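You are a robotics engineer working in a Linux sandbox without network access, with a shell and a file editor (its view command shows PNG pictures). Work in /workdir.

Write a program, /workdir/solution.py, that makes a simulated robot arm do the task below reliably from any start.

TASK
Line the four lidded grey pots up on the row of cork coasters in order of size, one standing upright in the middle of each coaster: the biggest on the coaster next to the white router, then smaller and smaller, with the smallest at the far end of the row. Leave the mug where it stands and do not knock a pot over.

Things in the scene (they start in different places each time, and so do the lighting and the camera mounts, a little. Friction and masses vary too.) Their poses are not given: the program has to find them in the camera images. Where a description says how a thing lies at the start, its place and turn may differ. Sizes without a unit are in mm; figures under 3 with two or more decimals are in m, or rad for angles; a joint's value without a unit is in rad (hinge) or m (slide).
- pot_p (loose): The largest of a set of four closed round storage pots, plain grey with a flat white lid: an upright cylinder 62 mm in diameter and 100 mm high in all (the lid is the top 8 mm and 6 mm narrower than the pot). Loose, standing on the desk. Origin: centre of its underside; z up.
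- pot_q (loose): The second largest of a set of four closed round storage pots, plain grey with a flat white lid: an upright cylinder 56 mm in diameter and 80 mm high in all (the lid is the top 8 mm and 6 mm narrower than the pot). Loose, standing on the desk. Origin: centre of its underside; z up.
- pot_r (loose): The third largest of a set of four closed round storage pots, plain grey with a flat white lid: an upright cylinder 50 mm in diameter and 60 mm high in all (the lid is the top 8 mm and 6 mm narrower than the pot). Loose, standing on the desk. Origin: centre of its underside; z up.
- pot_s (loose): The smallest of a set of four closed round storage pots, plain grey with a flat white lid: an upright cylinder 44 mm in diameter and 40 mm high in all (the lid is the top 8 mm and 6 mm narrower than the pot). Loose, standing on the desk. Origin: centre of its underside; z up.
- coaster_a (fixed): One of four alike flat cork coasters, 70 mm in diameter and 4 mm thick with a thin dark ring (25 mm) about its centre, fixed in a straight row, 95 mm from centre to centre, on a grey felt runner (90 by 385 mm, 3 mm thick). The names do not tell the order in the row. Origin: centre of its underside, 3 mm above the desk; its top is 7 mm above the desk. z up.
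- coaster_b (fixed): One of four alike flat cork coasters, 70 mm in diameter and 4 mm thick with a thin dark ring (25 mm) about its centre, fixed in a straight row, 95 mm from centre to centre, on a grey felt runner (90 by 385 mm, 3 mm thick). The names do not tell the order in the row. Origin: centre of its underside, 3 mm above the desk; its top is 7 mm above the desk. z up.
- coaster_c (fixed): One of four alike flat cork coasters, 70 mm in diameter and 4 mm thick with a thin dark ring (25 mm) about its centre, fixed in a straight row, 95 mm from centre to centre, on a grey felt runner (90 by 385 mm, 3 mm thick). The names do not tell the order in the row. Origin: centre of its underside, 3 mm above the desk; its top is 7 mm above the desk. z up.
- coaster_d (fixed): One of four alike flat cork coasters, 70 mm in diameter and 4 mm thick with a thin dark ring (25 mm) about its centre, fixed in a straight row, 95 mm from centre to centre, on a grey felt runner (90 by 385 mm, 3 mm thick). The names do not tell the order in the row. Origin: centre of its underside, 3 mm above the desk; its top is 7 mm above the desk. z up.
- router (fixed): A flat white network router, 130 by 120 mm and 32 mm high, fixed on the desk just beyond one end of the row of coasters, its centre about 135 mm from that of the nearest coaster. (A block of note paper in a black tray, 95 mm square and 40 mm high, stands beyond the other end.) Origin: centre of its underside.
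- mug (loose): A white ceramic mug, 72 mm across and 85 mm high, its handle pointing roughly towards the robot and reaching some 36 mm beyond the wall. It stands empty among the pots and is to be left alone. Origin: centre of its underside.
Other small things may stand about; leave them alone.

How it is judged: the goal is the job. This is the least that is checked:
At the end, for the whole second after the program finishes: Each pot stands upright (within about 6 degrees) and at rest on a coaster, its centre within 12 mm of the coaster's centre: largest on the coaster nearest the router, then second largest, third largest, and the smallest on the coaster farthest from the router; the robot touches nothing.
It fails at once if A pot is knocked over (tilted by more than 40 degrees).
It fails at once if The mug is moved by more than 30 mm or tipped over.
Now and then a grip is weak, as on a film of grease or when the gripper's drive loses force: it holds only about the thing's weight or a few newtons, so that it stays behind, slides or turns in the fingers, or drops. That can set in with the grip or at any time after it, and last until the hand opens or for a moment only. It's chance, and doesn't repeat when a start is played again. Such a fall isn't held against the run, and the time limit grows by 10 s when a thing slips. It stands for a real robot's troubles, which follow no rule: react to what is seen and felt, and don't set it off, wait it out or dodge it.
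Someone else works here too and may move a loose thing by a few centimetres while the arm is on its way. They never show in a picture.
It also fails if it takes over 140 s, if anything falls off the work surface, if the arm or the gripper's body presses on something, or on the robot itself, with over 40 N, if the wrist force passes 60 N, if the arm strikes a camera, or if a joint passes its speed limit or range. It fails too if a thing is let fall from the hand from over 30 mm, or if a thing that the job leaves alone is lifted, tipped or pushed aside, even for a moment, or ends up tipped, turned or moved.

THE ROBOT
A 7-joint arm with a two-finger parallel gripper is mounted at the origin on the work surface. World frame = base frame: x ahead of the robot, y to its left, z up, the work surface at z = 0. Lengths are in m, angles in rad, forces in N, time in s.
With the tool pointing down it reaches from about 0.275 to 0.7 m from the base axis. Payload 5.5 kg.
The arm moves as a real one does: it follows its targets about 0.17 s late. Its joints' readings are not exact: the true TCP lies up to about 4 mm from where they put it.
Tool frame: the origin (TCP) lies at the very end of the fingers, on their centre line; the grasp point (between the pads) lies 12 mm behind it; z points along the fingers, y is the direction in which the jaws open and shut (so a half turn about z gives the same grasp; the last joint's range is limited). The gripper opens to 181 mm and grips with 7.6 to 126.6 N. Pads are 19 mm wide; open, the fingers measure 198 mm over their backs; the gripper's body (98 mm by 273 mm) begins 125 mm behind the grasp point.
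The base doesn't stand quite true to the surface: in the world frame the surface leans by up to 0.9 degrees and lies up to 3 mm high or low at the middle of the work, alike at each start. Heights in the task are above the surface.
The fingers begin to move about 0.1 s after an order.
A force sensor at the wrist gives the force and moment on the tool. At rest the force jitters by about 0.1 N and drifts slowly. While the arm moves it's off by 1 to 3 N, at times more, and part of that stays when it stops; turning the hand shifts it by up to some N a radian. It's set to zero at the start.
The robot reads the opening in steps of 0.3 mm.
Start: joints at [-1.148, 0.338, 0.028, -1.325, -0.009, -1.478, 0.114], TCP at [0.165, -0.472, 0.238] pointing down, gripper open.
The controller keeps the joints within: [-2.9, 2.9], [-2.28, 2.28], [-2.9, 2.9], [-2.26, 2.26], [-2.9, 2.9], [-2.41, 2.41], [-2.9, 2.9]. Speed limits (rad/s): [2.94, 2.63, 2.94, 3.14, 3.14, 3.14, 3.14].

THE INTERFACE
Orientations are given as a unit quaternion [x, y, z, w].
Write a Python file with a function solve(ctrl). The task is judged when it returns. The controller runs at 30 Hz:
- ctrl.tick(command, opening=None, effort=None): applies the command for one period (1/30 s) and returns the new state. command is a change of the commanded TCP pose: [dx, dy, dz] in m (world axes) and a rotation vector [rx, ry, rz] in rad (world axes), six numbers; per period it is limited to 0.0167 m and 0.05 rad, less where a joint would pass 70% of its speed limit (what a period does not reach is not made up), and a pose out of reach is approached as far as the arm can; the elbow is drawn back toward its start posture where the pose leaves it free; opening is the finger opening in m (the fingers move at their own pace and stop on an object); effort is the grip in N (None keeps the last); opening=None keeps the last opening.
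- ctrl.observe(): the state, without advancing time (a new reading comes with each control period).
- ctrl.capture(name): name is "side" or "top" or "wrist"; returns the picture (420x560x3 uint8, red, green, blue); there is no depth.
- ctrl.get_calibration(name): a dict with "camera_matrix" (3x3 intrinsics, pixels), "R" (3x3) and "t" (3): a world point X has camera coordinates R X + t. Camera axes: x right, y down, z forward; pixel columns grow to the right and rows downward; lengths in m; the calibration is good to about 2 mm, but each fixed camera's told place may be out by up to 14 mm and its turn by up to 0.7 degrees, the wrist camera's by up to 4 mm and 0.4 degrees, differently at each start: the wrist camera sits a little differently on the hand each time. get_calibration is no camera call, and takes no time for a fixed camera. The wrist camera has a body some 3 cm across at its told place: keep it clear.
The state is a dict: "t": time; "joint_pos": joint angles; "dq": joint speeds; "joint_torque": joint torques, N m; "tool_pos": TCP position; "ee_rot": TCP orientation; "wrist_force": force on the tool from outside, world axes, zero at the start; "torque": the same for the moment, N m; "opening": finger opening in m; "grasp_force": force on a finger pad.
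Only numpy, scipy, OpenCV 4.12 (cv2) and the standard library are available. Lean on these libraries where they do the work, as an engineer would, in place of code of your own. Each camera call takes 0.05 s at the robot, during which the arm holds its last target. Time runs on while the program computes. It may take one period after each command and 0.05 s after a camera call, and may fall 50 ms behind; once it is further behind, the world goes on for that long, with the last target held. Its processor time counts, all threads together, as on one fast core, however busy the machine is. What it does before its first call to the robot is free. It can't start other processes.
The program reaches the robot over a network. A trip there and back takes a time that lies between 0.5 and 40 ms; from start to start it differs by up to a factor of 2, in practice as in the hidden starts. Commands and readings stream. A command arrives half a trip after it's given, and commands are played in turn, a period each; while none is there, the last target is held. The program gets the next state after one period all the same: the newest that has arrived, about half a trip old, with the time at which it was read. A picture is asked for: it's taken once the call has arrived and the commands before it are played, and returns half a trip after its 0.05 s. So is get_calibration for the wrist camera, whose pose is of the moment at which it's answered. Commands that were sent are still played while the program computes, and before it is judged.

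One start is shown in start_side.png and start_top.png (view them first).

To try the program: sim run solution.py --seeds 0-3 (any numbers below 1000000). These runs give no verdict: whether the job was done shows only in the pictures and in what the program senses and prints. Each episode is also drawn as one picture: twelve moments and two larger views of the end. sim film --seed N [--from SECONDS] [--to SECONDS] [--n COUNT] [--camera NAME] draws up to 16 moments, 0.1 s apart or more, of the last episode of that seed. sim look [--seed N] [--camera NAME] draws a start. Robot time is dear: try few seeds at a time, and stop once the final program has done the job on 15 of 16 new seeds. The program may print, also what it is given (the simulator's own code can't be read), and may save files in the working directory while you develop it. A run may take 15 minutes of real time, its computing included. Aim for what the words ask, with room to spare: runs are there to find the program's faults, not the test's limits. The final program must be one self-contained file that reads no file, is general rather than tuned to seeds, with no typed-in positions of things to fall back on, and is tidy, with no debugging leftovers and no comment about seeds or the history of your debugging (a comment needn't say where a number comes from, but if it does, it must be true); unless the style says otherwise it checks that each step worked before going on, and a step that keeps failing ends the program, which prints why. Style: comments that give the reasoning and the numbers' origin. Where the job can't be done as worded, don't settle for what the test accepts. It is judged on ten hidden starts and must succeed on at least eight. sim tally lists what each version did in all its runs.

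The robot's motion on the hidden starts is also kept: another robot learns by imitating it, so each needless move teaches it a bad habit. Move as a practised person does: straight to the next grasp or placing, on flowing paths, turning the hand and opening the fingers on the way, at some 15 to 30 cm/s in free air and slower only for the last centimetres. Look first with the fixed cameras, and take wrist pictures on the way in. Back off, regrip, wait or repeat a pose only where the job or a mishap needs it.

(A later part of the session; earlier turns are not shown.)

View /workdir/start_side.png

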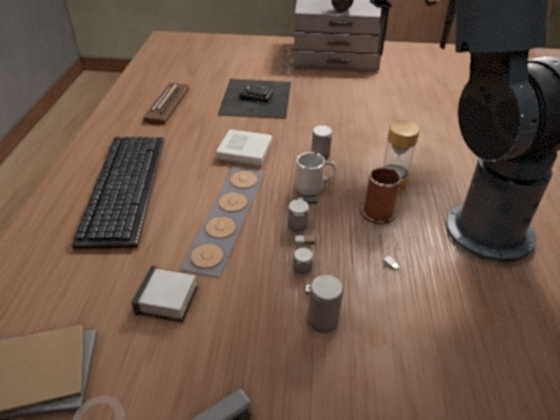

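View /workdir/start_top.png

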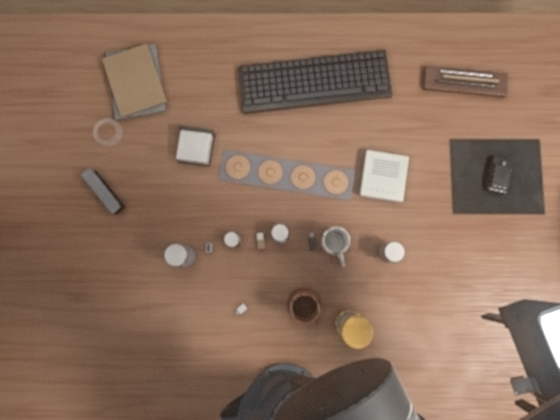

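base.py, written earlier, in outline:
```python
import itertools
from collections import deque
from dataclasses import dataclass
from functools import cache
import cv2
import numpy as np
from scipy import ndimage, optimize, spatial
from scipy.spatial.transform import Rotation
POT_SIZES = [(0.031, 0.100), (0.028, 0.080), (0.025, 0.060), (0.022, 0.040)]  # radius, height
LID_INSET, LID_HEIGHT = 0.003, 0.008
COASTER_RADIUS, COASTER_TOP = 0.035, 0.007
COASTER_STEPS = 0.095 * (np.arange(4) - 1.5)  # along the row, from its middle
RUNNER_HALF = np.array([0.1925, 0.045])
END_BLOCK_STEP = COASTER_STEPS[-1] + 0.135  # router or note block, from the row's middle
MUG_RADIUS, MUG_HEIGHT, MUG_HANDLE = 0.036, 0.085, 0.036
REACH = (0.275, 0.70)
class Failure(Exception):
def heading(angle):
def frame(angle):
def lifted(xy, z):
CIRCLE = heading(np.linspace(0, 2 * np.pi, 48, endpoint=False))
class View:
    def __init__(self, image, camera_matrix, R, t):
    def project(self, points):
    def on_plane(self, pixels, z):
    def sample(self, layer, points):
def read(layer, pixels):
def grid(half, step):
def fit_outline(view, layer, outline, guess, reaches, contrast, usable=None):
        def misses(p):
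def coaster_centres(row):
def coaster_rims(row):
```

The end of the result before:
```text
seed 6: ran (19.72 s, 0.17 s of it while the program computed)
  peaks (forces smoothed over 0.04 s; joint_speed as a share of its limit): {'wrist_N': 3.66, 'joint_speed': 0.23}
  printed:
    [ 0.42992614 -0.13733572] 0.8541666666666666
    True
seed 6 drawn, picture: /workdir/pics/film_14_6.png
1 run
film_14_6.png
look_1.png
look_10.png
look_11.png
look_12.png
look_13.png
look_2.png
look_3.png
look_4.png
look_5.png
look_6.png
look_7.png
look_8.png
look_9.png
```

```bash
cd /workdir; python3 -c "import matplotlib; print(matplotlib.__version__)"; cat > t2.py <<'E'
from base import *
import pickle
np.set_printoptions(precision=4,suppress=True,linewidth=200)
D=pickle.load(open('data/motion.pkl','rb'))
S,P,C=D['S'],D['P'],np.array(D['C'])
print(len(P))
for im,a,b in P: print(round(a['t'],4),round(b['t']-a['t'],4),a['tool_pos'],b['tool_pos']-a['tool_pos'])
for k,s in enumerate(S):
    if k%6==0 or 10.2<s['t']<12.2 or 15.4<s['t']<17.3:
        c=C[max(0,np.searchsorted(C[:,0],s['t'],'right')-1)]
        print('%.3f'%s['t'],s['tool_pos'],(c[1:4]-s['tool_pos'])*1e3,s['wrist_force'].round(2),'%.4f %.1f'%(s['opening'],s['grasp_force']))
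t=[cv2.resize(p[0][...,::-1],None,fx=.6,fy=.6,interpolation=cv2.INTER_AREA) for p in P]; t+=[t[0]*0]*(-len(t)%6)
cv2.imwrite('m1.png',np.vstack([np.hstack(t[i:i+6]) for i in range(0,len(t),6)]))
E
python3 t2.py
```

View /workdir/m1.png

View /workdir/pics/film_14_6.png

```text
43
2.625 0.05 [ 0.5496 -0.1333  0.2035] [ 0.0081  0.0089 -0.0011]
2.875 0.05 [ 0.5753 -0.0916  0.1995] [0.0027 0.01   0.0002]
3.125 0.05 [ 0.5851 -0.0446  0.2009] [0.0018 0.0105 0.0002]
3.375 0.05 [0.5928 0.0034 0.2011] [0.0018 0.0105 0.0001]
3.625 0.0583 [0.6005 0.0516 0.2012] [0.0021 0.0123 0.0002]
3.8833 0.05 [0.6087 0.1004 0.2013] [0.0019 0.0105 0.0001]
4.1333 0.05 [0.6161 0.147  0.2007] [ 0.0013  0.0079 -0.0001]
4.3833 0.05 [0.619  0.1693 0.1994] [0.0002 0.0011 0.0004]
4.6333 0.05 [0.6201 0.1716 0.201 ] [ 0.0003 -0.0009  0.    ]
4.7833 0.0584 [0.6208 0.1689 0.201 ] [-0.0001  0.     -0.0002]
5.175 0.05 [0.6143 0.1647 0.1956] [-0.0047 -0.0061 -0.0019]
5.5583 0.05 [0.577  0.1025 0.1878] [-0.0062 -0.0106 -0.0013]
5.9417 0.05 [0.5347 0.0319 0.1772] [-0.0062 -0.0106 -0.0014]
6.325 0.05 [ 0.4924 -0.0386  0.1665] [-0.0063 -0.0106 -0.0015]
6.7083 0.05 [ 0.4502 -0.1089  0.1558] [-0.0058 -0.0096 -0.0013]
7.0917 0.0583 [ 0.4286 -0.1431  0.1505] [-0.0004 -0.0006  0.    ]
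7.3833 0.05 [ 0.4275 -0.1447  0.1505] [-0.0001 -0.0001 -0.    ]
7.8 0.05 [ 0.4283 -0.1441  0.1491] [ 0.0009  0.0011 -0.0014]
8.1167 0.05 [ 0.4309 -0.138   0.1261] [-0.0003  0.0006 -0.0064]
8.4333 0.05 [ 0.4305 -0.1377  0.0933] [-0.0002 -0.     -0.0057]
8.75 0.0583 [ 0.4302 -0.1376  0.0624] [-0.0006  0.0001 -0.0049]
9.075 0.05 [ 0.4301 -0.1376  0.051 ] [ 0.0002 -0.     -0.    ]
9.3583 0.05 [ 0.4303 -0.1377  0.0509] [-0.0001  0.     -0.0002]
10.2417 0.05 [ 0.4292 -0.1375  0.0501] [-0.0001  0.     -0.    ]
10.4917 0.05 [ 0.429  -0.1375  0.05  ] [-0.0002  0.      0.    ]
10.7417 0.0583 [ 0.4268 -0.1366  0.057 ] [0.0011 0.0001 0.0059]
11.0 0.05 [ 0.4303 -0.136   0.0803] [ 0.0001 -0.0004  0.0034]
11.25 0.05 [ 0.4303 -0.1372  0.0896] [-0.0003 -0.      0.0002]
12.0 0.05 [ 0.4328 -0.1387  0.147 ] [0.0038 0.0017 0.0063]
12.3167 0.05 [ 0.4712 -0.1103  0.1646] [ 0.009   0.0067 -0.    ]
12.6333 0.0584 [ 0.5218 -0.0724  0.1648] [0.0111 0.0081 0.0002]
12.9917 0.05 [ 0.5772 -0.0312  0.1628] [ 0.0059  0.0049 -0.0028]
13.3083 0.05 [ 0.5942 -0.0177  0.1399] [-0.0004  0.0008 -0.0059]
13.625 0.05 [ 0.5922 -0.017   0.1061] [-0.0004 -0.0008 -0.0057]
13.9417 0.05 [ 0.5908 -0.0178  0.0797] [-0.0002  0.0001 -0.0019]
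14.2583 0.0584 [ 0.5912 -0.0174  0.0759] [-0.      0.     -0.0001]
14.3833 0.05 [ 0.5912 -0.0174  0.0758] [-0.  0. -0.]
16.2 0.05 [ 0.591  -0.0172  0.054 ] [ 0. -0. -0.]
17.0167 0.05 [ 0.5898 -0.0171  0.0536] [-0.0034 -0.0003  0.0004]
17.3333 0.05 [ 0.5889 -0.0183  0.0834] [0.0008 0.0005 0.0078]
17.65 0.0583 [ 0.5899 -0.0152  0.1227] [0.0002 0.0001 0.008 ]
17.975 0.05 [ 0.5904 -0.0164  0.1612] [ 0.0005 -0.0001  0.0058]
18.2917 0.05 [ 0.5909 -0.0171  0.1792] [-0.0001 -0.0001  0.0003]
0.000 [ 0.1647 -0.4718  0.238 ] [ 0.0696  0.0611 -0.0064] [0. 0. 0.] 0.1808 0.0
0.425 [ 0.165  -0.4717  0.238 ] [ 8.8192  7.8828 -0.8413] [-0.76 -0.22  0.13] 0.1674 0.0
0.625 [ 0.1804 -0.458   0.2356] [27.9393 24.4452 -1.5452] [-0.34 -0.32 -0.45] 0.1248 0.0
0.825 [ 0.2135 -0.4287  0.2338] [32.282  28.0085 -3.2025] [-0.68 -0.47  1.07] 0.0877 0.0
1.025 [ 0.252  -0.3957  0.2305] [31.1955 27.7556 -3.3828] [ 0.1   0.52 -0.6 ] 0.0851 0.0
1.225 [ 0.2897 -0.3627  0.227 ] [30.9354 27.5958 -3.3576] [ 3.41 -0.82  0.07] 0.0851 0.0
1.425 [ 0.3271 -0.33    0.2238] [30.9658 27.7247 -3.5801] [0.23 0.38 0.42] 0.0851 0.0
1.625 [ 0.3634 -0.2967  0.2221] [32.1641 27.2091 -5.423 ] [-0.52 -0.61  0.73] 0.0851 0.0
1.825 [ 0.3977 -0.2626  0.2167] [35.207  25.9967 -3.406 ] [-0.29 -0.58 -0.  ] 0.0851 0.0
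2.025 [ 0.4371 -0.2312  0.2134] [33.3086 27.3193 -3.6093] [ 0.74 -0.57 -0.35] 0.0851 0.0
2.225 [ 0.4752 -0.1989  0.2101] [32.5844 27.8509 -3.8023] [ 1.52 -0.47 -1.14] 0.0851 0.0
2.425 [ 0.5127 -0.1663  0.2069] [32.5442 28.1057 -4.0056] [ 1.65 -0.63 -0.02] 0.0851 0.0
2.625 [ 0.5496 -0.1333  0.2035] [25.7197 31.6383 -3.1865] [ 1.77 -0.5   1.28] 0.0851 0.0
2.842 [ 0.5734 -0.0976  0.1995] [10.5153 35.0449  0.4821] [ 0.96 -2.39  0.18] 0.0851 0.0
3.058 [ 0.583  -0.0571  0.2005] [ 7.1139 34.7517 -0.5266] [ 1.3  -0.82  0.74] 0.0851 0.0
3.275 [ 0.59   -0.0148  0.2009] [ 6.3072 32.7009 -0.9107] [ 0.52 -2.17  0.14] 0.0851 0.0
3.492 [0.5967 0.0274 0.2011] [ 5.7374 30.6818 -1.0689] [ 1.45 -0.01 -0.75] 0.0851 0.0
3.717 [0.6038 0.071  0.2013] [ 4.8826 27.4076 -1.2582] [ 1.15  0.43 -0.27] 0.0851 0.0
3.933 [0.6106 0.1109 0.2014] [ 4.2563 27.6264 -1.3813] [ 2.68 -0.08 -1.23] 0.0851 0.0
4.133 [0.6161 0.147  0.2007] [ 3.5123 22.1672 -0.6685] [ 1.05 -0.49 -0.41] 0.0851 0.0
4.350 [0.6189 0.1684 0.1993] [0.8935 2.3836 0.6943] [ 1.21  0.17 -0.06] 0.0851 0.0
4.567 [0.6198 0.172  0.2008] [ 0.0248 -1.194  -0.8285] [ 1.11 -0.61  0.11] 0.0851 0.0
4.783 [0.6208 0.1689 0.201 ] [-0.9276  1.8755 -0.9613] [ 1.03 -1.19  0.35] 0.0851 0.0
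5.008 [0.6198 0.1698 0.2005] [-3.7737 -5.1721 -1.4465] [ 1.25 -0.31  0.01] 0.0851 0.0
5.225 [0.6096 0.1586 0.1936] [-11.2092 -22.8944   0.8048] [ 0.09  0.04 -1.68] 0.0851 0.0
5.425 [0.5929 0.1289 0.1919] [-20.2207 -35.285   -4.1084] [ 2.11 -0.6   0.18] 0.0851 0.0
5.642 [0.5669 0.085  0.1859] [-15.6184 -26.5082  -3.6918] [ 0.56 -0.56  0.14] 0.0851 0.0
5.842 [0.5472 0.0523 0.1807] [-21.6267 -35.8742  -5.1148] [ 0.55 -0.35 -0.41] 0.0851 0.0
6.058 [0.521  0.0087 0.1745] [-16.8884 -27.3871  -4.4843] [-0.08 -1.92  0.8 ] 0.0851 0.0
6.258 [ 0.5007 -0.0249  0.1687] [-22.3287 -35.9208  -5.3229] [1.1  0.82 1.42] 0.0851 0.0
6.475 [ 0.4755 -0.0669  0.1628] [-18.5496 -28.9686  -5.0589] [ 0.81 -0.36 -0.5 ] 0.0851 0.0
6.675 [ 0.4543 -0.1022  0.1568] [-21.027  -32.548   -5.1524] [ 1.43 -1.12 -0.32] 0.0851 0.0
6.892 [ 0.4341 -0.1354  0.1521] [-7.0531 -9.5103 -2.0609] [ 0.67 -2.51  0.14] 0.0851 0.0
7.092 [ 0.4286 -0.1431  0.1505] [-1.5706 -1.8638 -0.4693] [ 0.46 -0.71  0.12] 0.0851 0.0
7.317 [ 0.4276 -0.1445  0.1505] [-0.6301 -0.5066 -0.5025] [ 0.8  -0.4   0.42] 0.0851 0.0
7.533 [ 0.4272 -0.145   0.1505] [-0.0254  0.5517 -0.452 ] [ 1.25 -0.96  0.07] 0.0851 0.0
7.733 [ 0.4275 -0.145   0.1501] [ 2.0122  6.5443 -5.9208] [ 1.27 -1.35  0.86] 0.0851 0.0
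7.950 [ 0.4301 -0.1407  0.1429] [ -0.1664   3.4057 -16.9458] [ 0.9  -1.14  1.14] 0.0851 0.0
8.167 [ 0.4306 -0.1374  0.1197] [ -0.6463   0.0291 -13.7246] [ 1.79 -0.51  0.28] 0.0851 0.0
8.367 [ 0.4304 -0.1374  0.1002] [ -0.4965   0.0833 -18.2249] [ 0.4  -1.62  1.11] 0.0851 0.0
8.583 [ 0.4295 -0.1374  0.0777] [  0.4136   0.1139 -15.4192] [ 0.75 -0.36  0.76] 0.0851 0.0
8.808 [ 0.4296 -0.1375  0.0576] [ 0.3219  0.1644 -6.7895] [ 1.06 -1.05 -0.73] 0.0851 0.0
9.008 [ 0.4297 -0.1376  0.0511] [ 0.2229  0.2376 -1.1408] [ 1.55 -0.4   0.42] 0.0851 0.0
9.225 [ 0.4303 -0.1377  0.051 ] [-0.412   0.3673 -0.9896] [ 1.14 -0.73  0.06] 0.0851 0.0
9.442 [ 0.43   -0.1376  0.0506] [-0.1207  0.2958 -0.626 ] [ 1.51 -0.87 -0.09] 0.0851 0.0
9.642 [ 0.4297 -0.1376  0.0503] [ 0.225   0.2352 -0.283 ] [ 1.16 -1.03  0.09] 0.0650 0.0
9.842 [ 0.4296 -0.1376  0.0503] [ 0.3338  0.2301 -0.2719] [ 2.32 -1.03  2.19] 0.0618 25.0
10.042 [ 0.4294 -0.1375  0.0502] [ 0.5492  0.1803 -0.16  ] [ 2.2  -0.62  2.05] 0.0618 25.0
10.208 [ 0.4292 -0.1375  0.0501] [ 0.7215  0.1558 -0.0712] [ 2.24 -1.08  2.69] 0.0618 25.0
10.242 [ 0.4292 -0.1375  0.0501] [ 0.7527  0.1477 -0.0519] [ 2.24 -0.91  2.75] 0.0618 25.0
10.292 [ 0.4291 -0.1375  0.05  ] [ 0.8048  0.1365 -0.0228] [ 2.4  -0.91  2.46] 0.0618 25.0
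10.325 [ 0.4291 -0.1375  0.05  ] [0.8338 0.1328 0.0336] [ 2.11 -0.93  2.49] 0.0618 25.0
10.358 [ 0.4291 -0.1375  0.05  ] [0.8631 0.1318 0.2422] [ 2.03 -0.68  2.56] 0.0618 25.0
10.392 [ 0.429  -0.1375  0.05  ] [0.8809 0.1278 0.7436] [ 2.08 -0.95  2.35] 0.0618 25.0
10.425 [ 0.429  -0.1375  0.05  ] [0.9001 0.1225 1.6914] [ 2.08 -0.87  1.95] 0.0618 25.0
10.458 [ 0.429  -0.1375  0.05  ] [0.9212 0.1218 3.2033] [ 1.96 -0.66  1.51] 0.0618 25.0
10.492 [ 0.429  -0.1375  0.05  ] [0.9409 0.1336 5.3175] [ 1.93 -0.53  0.87] 0.0618 25.0
10.542 [ 0.4288 -0.1375  0.05  ] [1.1161 0.1253 5.2994] [ 3.38 -0.68  0.06] 0.0618 25.0
10.575 [ 0.428  -0.1373  0.0501] [ 1.8823 -0.0353  7.8773] [ 1.73 -1.52 -0.23] 0.0618 25.0
10.608 [ 0.4272 -0.1371  0.0504] [ 2.6928 -0.2233 10.7053] [ 1.02 -1.53 -2.17] 0.0614 25.0
10.642 [ 0.4266 -0.1369  0.0511] [ 3.2774 -0.3912 13.4632] [ 0.29 -1.9  -2.94] 0.0614 25.0
10.675 [ 0.4264 -0.1368  0.0524] [ 3.5404 -0.5344 15.7816] [ 1.01 -1.61 -3.96] 0.0614 25.0
10.708 [ 0.4264 -0.1367  0.0544] [ 3.4787 -0.6587 17.4513] [ 1.84 -2.43 -3.94] 0.0614 25.0
10.742 [ 0.4268 -0.1366  0.057 ] [ 3.153  -0.7662 18.4044] [ 0.69 -1.25 -4.51] 0.0614 25.0
10.800 [ 0.4279 -0.1364  0.0629] [ 2.0481 -0.9146 12.5403] [ 0.94 -1.35 -3.77] 0.0614 25.0
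10.833 [ 0.4289 -0.1364  0.0664] [ 1.0634 -0.9182 12.4812] [ 1.21 -1.81 -1.86] 0.0614 25.0
10.867 [ 0.4298 -0.1364  0.0696] [ 0.121  -0.9071 12.4058] [ 1.7  -1.07 -1.56] 0.0614 25.0
10.900 [ 0.4303 -0.1363  0.0725] [-0.3981 -0.987  12.1701] [ 1.68 -1.9  -0.96] 0.0614 25.0
10.933 [ 0.4304 -0.1362  0.0752] [-0.4959 -1.1556 11.568 ] [ 0.1  -1.06 -1.68] 0.0614 25.0
10.967 [ 0.4304 -0.136   0.0778] [-0.4348 -1.3624 10.4985] [ 0.74 -1.5  -1.95] 0.0614 25.0
11.000 [ 0.4303 -0.136   0.0803] [-0.3973 -1.3123  8.9592] [ 1.2  -0.56 -1.2 ] 0.0614 25.0
11.050 [ 0.4305 -0.1365  0.0837] [-0.5405 -0.8799  5.5528] [ 0.15 -0.74 -1.4 ] 0.0614 25.0
11.083 [ 0.4307 -0.1367  0.0856] [-0.7458 -0.6408  4.1827] [ 1.06 -0.94 -1.29] 0.0614 25.0
11.117 [ 0.4308 -0.1369  0.087 ] [-0.901  -0.4662  2.9219] [ 1.44 -0.86 -1.2 ] 0.0614 25.0
11.150 [ 0.4308 -0.137   0.0881] [-0.9039 -0.3459  1.9014] [ 2.09 -0.65 -1.72] 0.0614 25.0
11.183 [ 0.4307 -0.1371  0.0888] [-0.7777 -0.2655  1.1733] [ 1.88 -1.17 -2.17] 0.0614 25.0
11.217 [ 0.4305 -0.1371  0.0893] [-0.5811 -0.2151  0.7138] [ 1.69 -0.79 -1.58] 0.0614 25.0
11.250 [ 0.4303 -0.1372  0.0896] [-0.3742 -0.1748  0.4499] [ 1.16 -0.95 -2.17] 0.0614 25.0
11.300 [ 0.43   -0.1372  0.0897] [-0.1034 -0.1342  0.276 ] [ 1.03 -1.02 -2.24] 0.0614 25.0
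11.333 [ 0.4299 -0.1372  0.0898] [ 0.0142 -0.1049  0.2011] [ 1.33 -0.74 -2.38] 0.0614 25.0
11.367 [ 0.4298 -0.1373  0.0899] [ 0.0851 -0.0757  0.1428] [ 1.22 -0.93 -2.53] 0.0614 25.0
11.400 [ 0.4298 -0.1373  0.0899] [ 0.1196 -0.0507  0.1647] [ 1.14 -0.85 -2.2 ] 0.0614 25.0
11.433 [ 0.4298 -0.1373  0.09  ] [ 0.1354 -0.0226  0.4543] [ 1.4  -0.96 -2.24] 0.0614 25.0
11.467 [ 0.4298 -0.1373  0.09  ] [ 0.154  -0.0099  1.2755] [ 1.17 -0.84 -1.92] 0.0614 25.0
11.500 [ 0.4297 -0.1373  0.0901] [ 0.215  -0.0083  2.8643] [ 1.27 -0.95 -2.62] 0.0614 25.0
11.533 [ 0.4296 -0.1373  0.0903] [ 0.3445 -0.0197  5.3027] [ 1.61 -0.88 -2.38] 0.0614 25.0
11.567 [ 0.4294 -0.1373  0.0908] [ 0.5503 -0.0447  8.5172] [ 1.22 -1.15 -2.9 ] 0.0614 25.0
11.600 [ 0.4291 -0.1373  0.0917] [ 0.8159 -0.0697 12.278 ] [ 1.13 -1.15 -3.2 ] 0.0614 25.0
11.633 [ 0.4288 -0.1373  0.0933] [ 1.0972 -0.0848 16.2186] [ 1.39 -1.39 -3.63] 0.0614 25.0
11.667 [ 0.4286 -0.1373  0.0956] [ 1.3331 -0.0835 19.9393] [ 2.   -1.36 -3.46] 0.0614 25.0
11.700 [ 0.4285 -0.1373  0.0987] [ 1.4668 -0.0443 23.0888] [ 2.5  -0.85 -3.74] 0.0614 25.0
11.733 [ 0.4285 -0.1374  0.1027] [ 1.4384  0.0379 25.4656] [ 1.37 -0.22 -3.74] 0.0614 25.0
11.767 [ 0.4287 -0.1375  0.1074] [ 1.3378  0.2108 27.0476] [ 2.53 -1.   -2.67] 0.0614 25.0
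11.800 [ 0.4289 -0.1376  0.1127] [ 1.4344  0.609  27.7997] [ 1.85 -1.   -2.2 ] 0.0614 25.0
11.833 [ 0.4292 -0.1378  0.1184] [ 2.0515  1.4262 27.6147] [ 2.76 -1.99 -2.47] 0.0614 25.0
11.867 [ 0.4295 -0.138   0.1243] [ 3.4376  2.872  26.3843] [ 2.69 -0.56 -2.12] 0.0614 25.0
11.900 [ 0.4298 -0.1382  0.1303] [ 5.7323  5.1133 24.0874] [ 0.24 -1.49 -1.14] 0.0614 25.0
11.933 [ 0.4304 -0.1385  0.1362] [ 8.9171  8.2344 20.8317] [ 1.33 -1.45 -0.74] 0.0614 25.0
11.967 [ 0.4313 -0.1388  0.1418] [12.7797 12.0942 16.877 ] [-0.27 -3.18 -0.98] 0.0614 25.0
12.000 [ 0.4328 -0.1387  0.147 ] [16.8256 16.1039 12.6368] [-1.12 -3.38 -0.67] 0.0614 25.0
12.050 [ 0.4367 -0.137   0.1533] [12.9867 14.3745  6.3354] [-0.73 -2.61 -0.85] 0.0614 25.0
12.083 [ 0.4401 -0.1349  0.1567] [15.6545 16.8825  3.2255] [ 0.16 -1.46  0.07] 0.0614 25.0
12.117 [ 0.4436 -0.1324  0.1595] [18.4739 19.1805  0.508 ] [ 0.57 -1.73 -0.24] 0.0614 25.0
12.150 [ 0.4472 -0.1296  0.1615] [21.3835 21.1173 -1.5144] [ 0.47 -1.43 -0.42] 0.0614 25.0
12.183 [ 0.451  -0.1262  0.1628] [24.0427 22.6034 -2.8458] [ 0.61 -0.94 -1.31] 0.0614 25.0
12.367 [ 0.4802 -0.1036  0.1646] [20.571  19.1802 -4.6194] [ 2.96 -1.85 -1.06] 0.0614 25.0
12.567 [ 0.5098 -0.0808  0.1641] [29.6298 25.2809 -4.0899] [-0.   -1.06 -2.25] 0.0614 25.0
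12.792 [ 0.5476 -0.0523  0.1638] [23.5408 20.5319 -4.0868] [-0.62 -0.82 -2.21] 0.0614 25.0
12.992 [ 0.5772 -0.0312  0.1628] [ 13.236   13.8594 -14.6355] [ 1.55 -1.16 -1.49] 0.0614 25.0
13.208 [ 0.5887 -0.0194  0.1475] [  2.1722   2.3655 -18.4131] [ 0.77 -0.41 -3.67] 0.0614 25.0
13.425 [ 0.5922 -0.0161  0.1263] [ -1.3249  -0.9345 -16.522 ] [-0.29 -0.84 -3.3 ] 0.0614 25.0
13.625 [ 0.5922 -0.017   0.1061] [ -1.3024   0.0465 -19.2934] [ 1.21 -0.23 -2.45] 0.0614 25.0
13.842 [ 0.5911 -0.0185  0.0858] [ -0.1586   1.5608 -10.0113] [ 1.72 -1.74 -1.23] 0.0614 25.0
14.058 [ 0.5907 -0.0176  0.0765] [ 0.1842  0.6478 -1.4987] [ 1.12 -0.86 -2.71] 0.0614 25.0
14.258 [ 0.5912 -0.0174  0.0759] [-0.336   0.4243 -0.9042] [ 1.08 -0.8  -2.01] 0.0614 25.0
14.500 [ 0.5911 -0.0173  0.0758] [-0.237   0.3459 -0.8107] [ 1.17 -0.87 -2.16] 0.0614 25.0
14.700 [ 0.5912 -0.0173  0.0753] [-0.2631  0.3064 -2.3402] [ 1.55 -1.06 -1.65] 0.0614 25.0
14.900 [ 0.5909 -0.0173  0.0724] [-0.0526  0.2986 -3.2973] [ 0.58 -0.4  -1.66] 0.0614 25.0
15.100 [ 0.5909 -0.0173  0.0686] [ 0.0172  0.3003 -3.4282] [ 1.31 -0.54 -2.02] 0.0614 25.0
15.300 [ 0.5909 -0.0173  0.0648] [-0.0262  0.2948 -3.5211] [ 1.01 -1.02 -2.05] 0.0614 25.0
15.433 [ 0.5909 -0.0173  0.0622] [-0.0387  0.2926 -3.5446] [ 1.21 -0.31 -2.32] 0.0614 25.0
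15.467 [ 0.5909 -0.0173  0.0616] [-0.0409  0.2941 -3.5478] [ 0.91 -0.74 -2.31] 0.0614 25.0
15.500 [ 0.5909 -0.0173  0.0609] [-0.0438  0.2936 -3.5517] [ 1.24 -1.03 -2.1 ] 0.0614 25.0
15.533 [ 0.5909 -0.0173  0.0603] [-0.0435  0.2934 -3.5524] [ 0.99 -1.02 -2.2 ] 0.0614 25.0
15.567 [ 0.5909 -0.0173  0.0596] [-0.0411  0.2954 -3.5511] [ 0.67 -0.36 -2.29] 0.0614 25.0
15.600 [ 0.5909 -0.0173  0.059 ] [-0.0445  0.2971 -3.5524] [ 1.3  -0.69 -2.69] 0.0614 25.0
15.633 [ 0.5909 -0.0173  0.0583] [-0.0454  0.2961 -3.5547] [ 1.48 -0.78 -2.14] 0.0614 25.0
15.667 [ 0.5909 -0.0173  0.0577] [-0.0458  0.2916 -3.5546] [ 1.09 -0.41 -1.88] 0.0614 25.0
15.700 [ 0.5909 -0.0173  0.0571] [ 0.0189  0.3388 -3.6001] [-0.12 -0.21  2.96] 0.0614 25.0
15.733 [ 0.5908 -0.0174  0.0565] [ 0.0534  0.3765 -3.0049] [-0.19 -0.16  2.84] 0.0614 25.0
15.767 [ 0.5909 -0.0174  0.0559] [ 0.0309  0.4098 -2.4321] [-0.14 -1.12  2.16] 0.0614 25.0
15.800 [ 0.5909 -0.0174  0.0554] [ 0.0326  0.4476 -1.9093] [ 0.12 -0.97  2.53] 0.0614 25.0
15.833 [ 0.5908 -0.0175  0.0549] [ 0.0539  0.4627 -1.4685] [-0.04 -1.18  2.24] 0.0614 25.0
15.867 [ 0.5908 -0.0175  0.0546] [ 0.0673  0.4684 -1.1312] [ 0.31 -1.1   2.06] 0.0614 25.0
15.900 [ 0.5908 -0.0175  0.0544] [ 0.0657  0.4706 -0.8967] [ 0.07 -0.72  1.84] 0.0614 25.0
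15.933 [ 0.5908 -0.0175  0.0542] [ 0.0558  0.467  -0.7493] [-0.28 -0.85  2.21] 0.0614 25.0
15.967 [ 0.5909 -0.0174  0.0541] [ 0.0356  0.4602 -0.6671] [-0.29 -0.91  2.68] 0.0614 25.0
16.000 [ 0.5909 -0.0174  0.0541] [ 0.0137  0.459  -0.6295] [-0.15 -0.93  2.45] 0.0614 25.0
16.033 [ 0.5909 -0.0175  0.0541] [-0.0027  0.4661 -0.6143] [-0.27 -0.77  2.6 ] 0.0614 25.0
16.067 [ 0.5909 -0.0175  0.0541] [-0.0141  0.4661 -0.6039] [-0.41 -0.69  2.38] 0.0614 25.0
16.100 [ 0.5909 -0.0175  0.0541] [-0.0292  0.4749 -0.6008] [-0.65 -0.66  2.27] 0.0614 25.0
16.133 [ 0.591  -0.0175  0.0541] [-0.0685  0.4774 -0.5984] [-0.47 -0.79  2.38] 0.0614 25.0
16.167 [ 0.591  -0.0173  0.0541] [-0.0884  0.3262 -0.5761] [-0.22 -1.28  1.86] 0.0614 25.0
16.200 [ 0.591  -0.0172  0.054 ] [-0.1116  0.222  -0.5642] [ 0.16 -1.56  1.8 ] 0.0614 25.0
16.250 [ 0.591  -0.0172  0.054 ] [-0.121   0.2411 -0.5613] [ 0.13 -1.28  1.63] 0.0614 25.0
16.283 [ 0.591  -0.0172  0.054 ] [-0.12    0.2465 -0.5659] [ 0.24 -1.22  1.43] 0.0614 25.0
16.317 [ 0.591  -0.0172  0.054 ] [-0.1206  0.2425 -0.5641] [ 0.3  -1.18  1.28] 0.0614 25.0
16.350 [ 0.591  -0.0172  0.054 ] [-0.1227  0.2358 -0.5652] [ 0.04 -1.23  1.36] 0.0614 25.0
16.383 [ 0.5911 -0.0172  0.054 ] [-0.1966  0.1817 -0.5573] [ 1.28 -0.78  0.22] 0.0640 0.0
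16.417 [ 0.5912 -0.0171  0.054 ] [-0.277   0.1412 -0.5556] [ 1.52 -0.85 -0.07] 0.0691 0.0
16.450 [ 0.5912 -0.0171  0.054 ] [-0.2832  0.1207 -0.5561] [ 1.35 -0.99  0.26] 0.0752 0.0
16.483 [ 0.5912 -0.0171  0.054 ] [-0.2844  0.1041 -0.5579] [ 1.15 -0.78  0.08] 0.0800 0.0
16.517 [ 0.5912 -0.0171  0.054 ] [-0.2852  0.0834 -0.5574] [ 1.4  -0.88  0.11] 0.0826 0.0
16.550 [ 0.5912 -0.0171  0.054 ] [-0.2842  0.069  -0.5566] [ 1.48 -0.94  0.17] 0.0838 0.0
16.583 [ 0.5912 -0.017   0.054 ] [-0.2838  0.0598 -0.5557] [ 1.2  -0.75  0.08] 0.0845 0.0
16.617 [ 0.5912 -0.017   0.054 ] [-0.2851  0.0469 -0.5581] [ 1.38 -0.93 -0.09] 0.0848 0.0
16.650 [ 0.5912 -0.017   0.054 ] [-0.285   0.0342 -0.5559] [ 1.51 -1.05  0.08] 0.0848 0.0
16.683 [ 0.5912 -0.017   0.054 ] [-0.2873  0.0236 -0.5569] [ 1.26 -0.85  0.11] 0.0848 0.0
16.717 [ 0.5912 -0.017   0.054 ] [-0.2608  0.0163 -0.5023] [ 1.54 -1.16  0.26] 0.0851 0.0
16.750 [ 0.5911 -0.017   0.0539] [-0.2157  0.0076 -0.3968] [ 1.58 -1.12  0.05] 0.0851 0.0
16.783 [ 0.5911 -0.017   0.0538] [-0.1597 -0.0014 -0.2207] [ 1.45 -1.07 -0.2 ] 0.0851 0.0
16.817 [ 0.591  -0.017   0.0536] [-0.1118 -0.0044  0.1399] [ 1.39 -0.95 -0.14] 0.0851 0.0
16.850 [ 0.591  -0.017   0.0536] [-0.0803 -0.011   0.8715] [ 1.44 -0.79  0.24] 0.0851 0.0
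16.883 [ 0.591  -0.017   0.0536] [-0.0727 -0.0146  2.1593] [ 1.07 -1.22 -0.09] 0.0851 0.0
16.917 [ 0.591  -0.017   0.0536] [-0.0707 -0.0123  4.1887] [ 1.34 -1.03  0.14] 0.0851 0.0
16.950 [ 0.591  -0.017   0.0536] [-0.0772 -0.0129  7.0231] [ 1.15 -0.87  0.21] 0.0851 0.0
16.983 [ 0.5909 -0.017   0.0536] [-0.0257 -0.0065 10.615 ] [ 2.48 -1.11 -0.02] 0.0851 0.0
17.017 [ 0.5898 -0.0171  0.0536] [ 1.0717  0.0923 14.818 ] [ 1.36 -2.06 -0.07] 0.0851 0.0
17.067 [ 0.5864 -0.0174  0.054 ] [ 4.4787  0.4172 14.4158] [-0.95 -1.39 -0.77] 0.0851 0.0
17.100 [ 0.585  -0.0176  0.0552] [ 5.848   0.6081 17.7811] [-0.61 -0.98 -0.08] 0.0851 0.0
17.133 [ 0.5849 -0.0177  0.0573] [ 5.9579  0.7211 20.514 ] [ 0.3  -0.25 -1.14] 0.0851 0.0
17.167 [ 0.5855 -0.0178  0.0602] [ 5.429   0.8167 22.4839] [ 0.55 -0.39 -1.57] 0.0851 0.0
17.200 [ 0.5862 -0.0179  0.0639] [ 4.7171  0.9315 23.6857] [ 1.18 -1.06 -1.36] 0.0851 0.0
17.233 [ 0.5869 -0.0181  0.0682] [ 3.9784  1.0737 24.2384] [ 0.73 -0.74 -0.85] 0.0851 0.0
17.267 [ 0.5876 -0.0182  0.073 ] [ 3.2578  1.2328 24.3001] [ 0.26  0.14 -0.35] 0.0851 0.0
17.333 [ 0.5889 -0.0183  0.0834] [ 1.9709  1.2878 23.6273] [-0.1   0.15 -1.39] 0.0851 0.0
17.550 [ 0.5903 -0.0158  0.1105] [ 0.6307 -1.1578 20.808 ] [ 2.15 -0.58 -1.34] 0.0851 0.0
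17.775 [ 0.591  -0.0156  0.1388] [-0.0987 -1.383  16.8207] [ 2.41 -1.02  0.85] 0.0851 0.0
17.975 [ 0.5904 -0.0164  0.1612] [ 0.5092 -0.6298 16.5104] [ 0.53 -1.4   0.66] 0.0851 0.0
18.192 [ 0.5913 -0.0168  0.1777] [-0.431  -0.1772  2.2968] [ 1.23 -1.07  0.96] 0.0851 0.0
Traceback (most recent call last):
  File "<string>", line 1, in <module>
    import matplotlib; print(matplotlib.__version__)
    ^^^^^^^^^^^^^^^^^
ModuleNotFoundError: No module named 'matplotlib'
```

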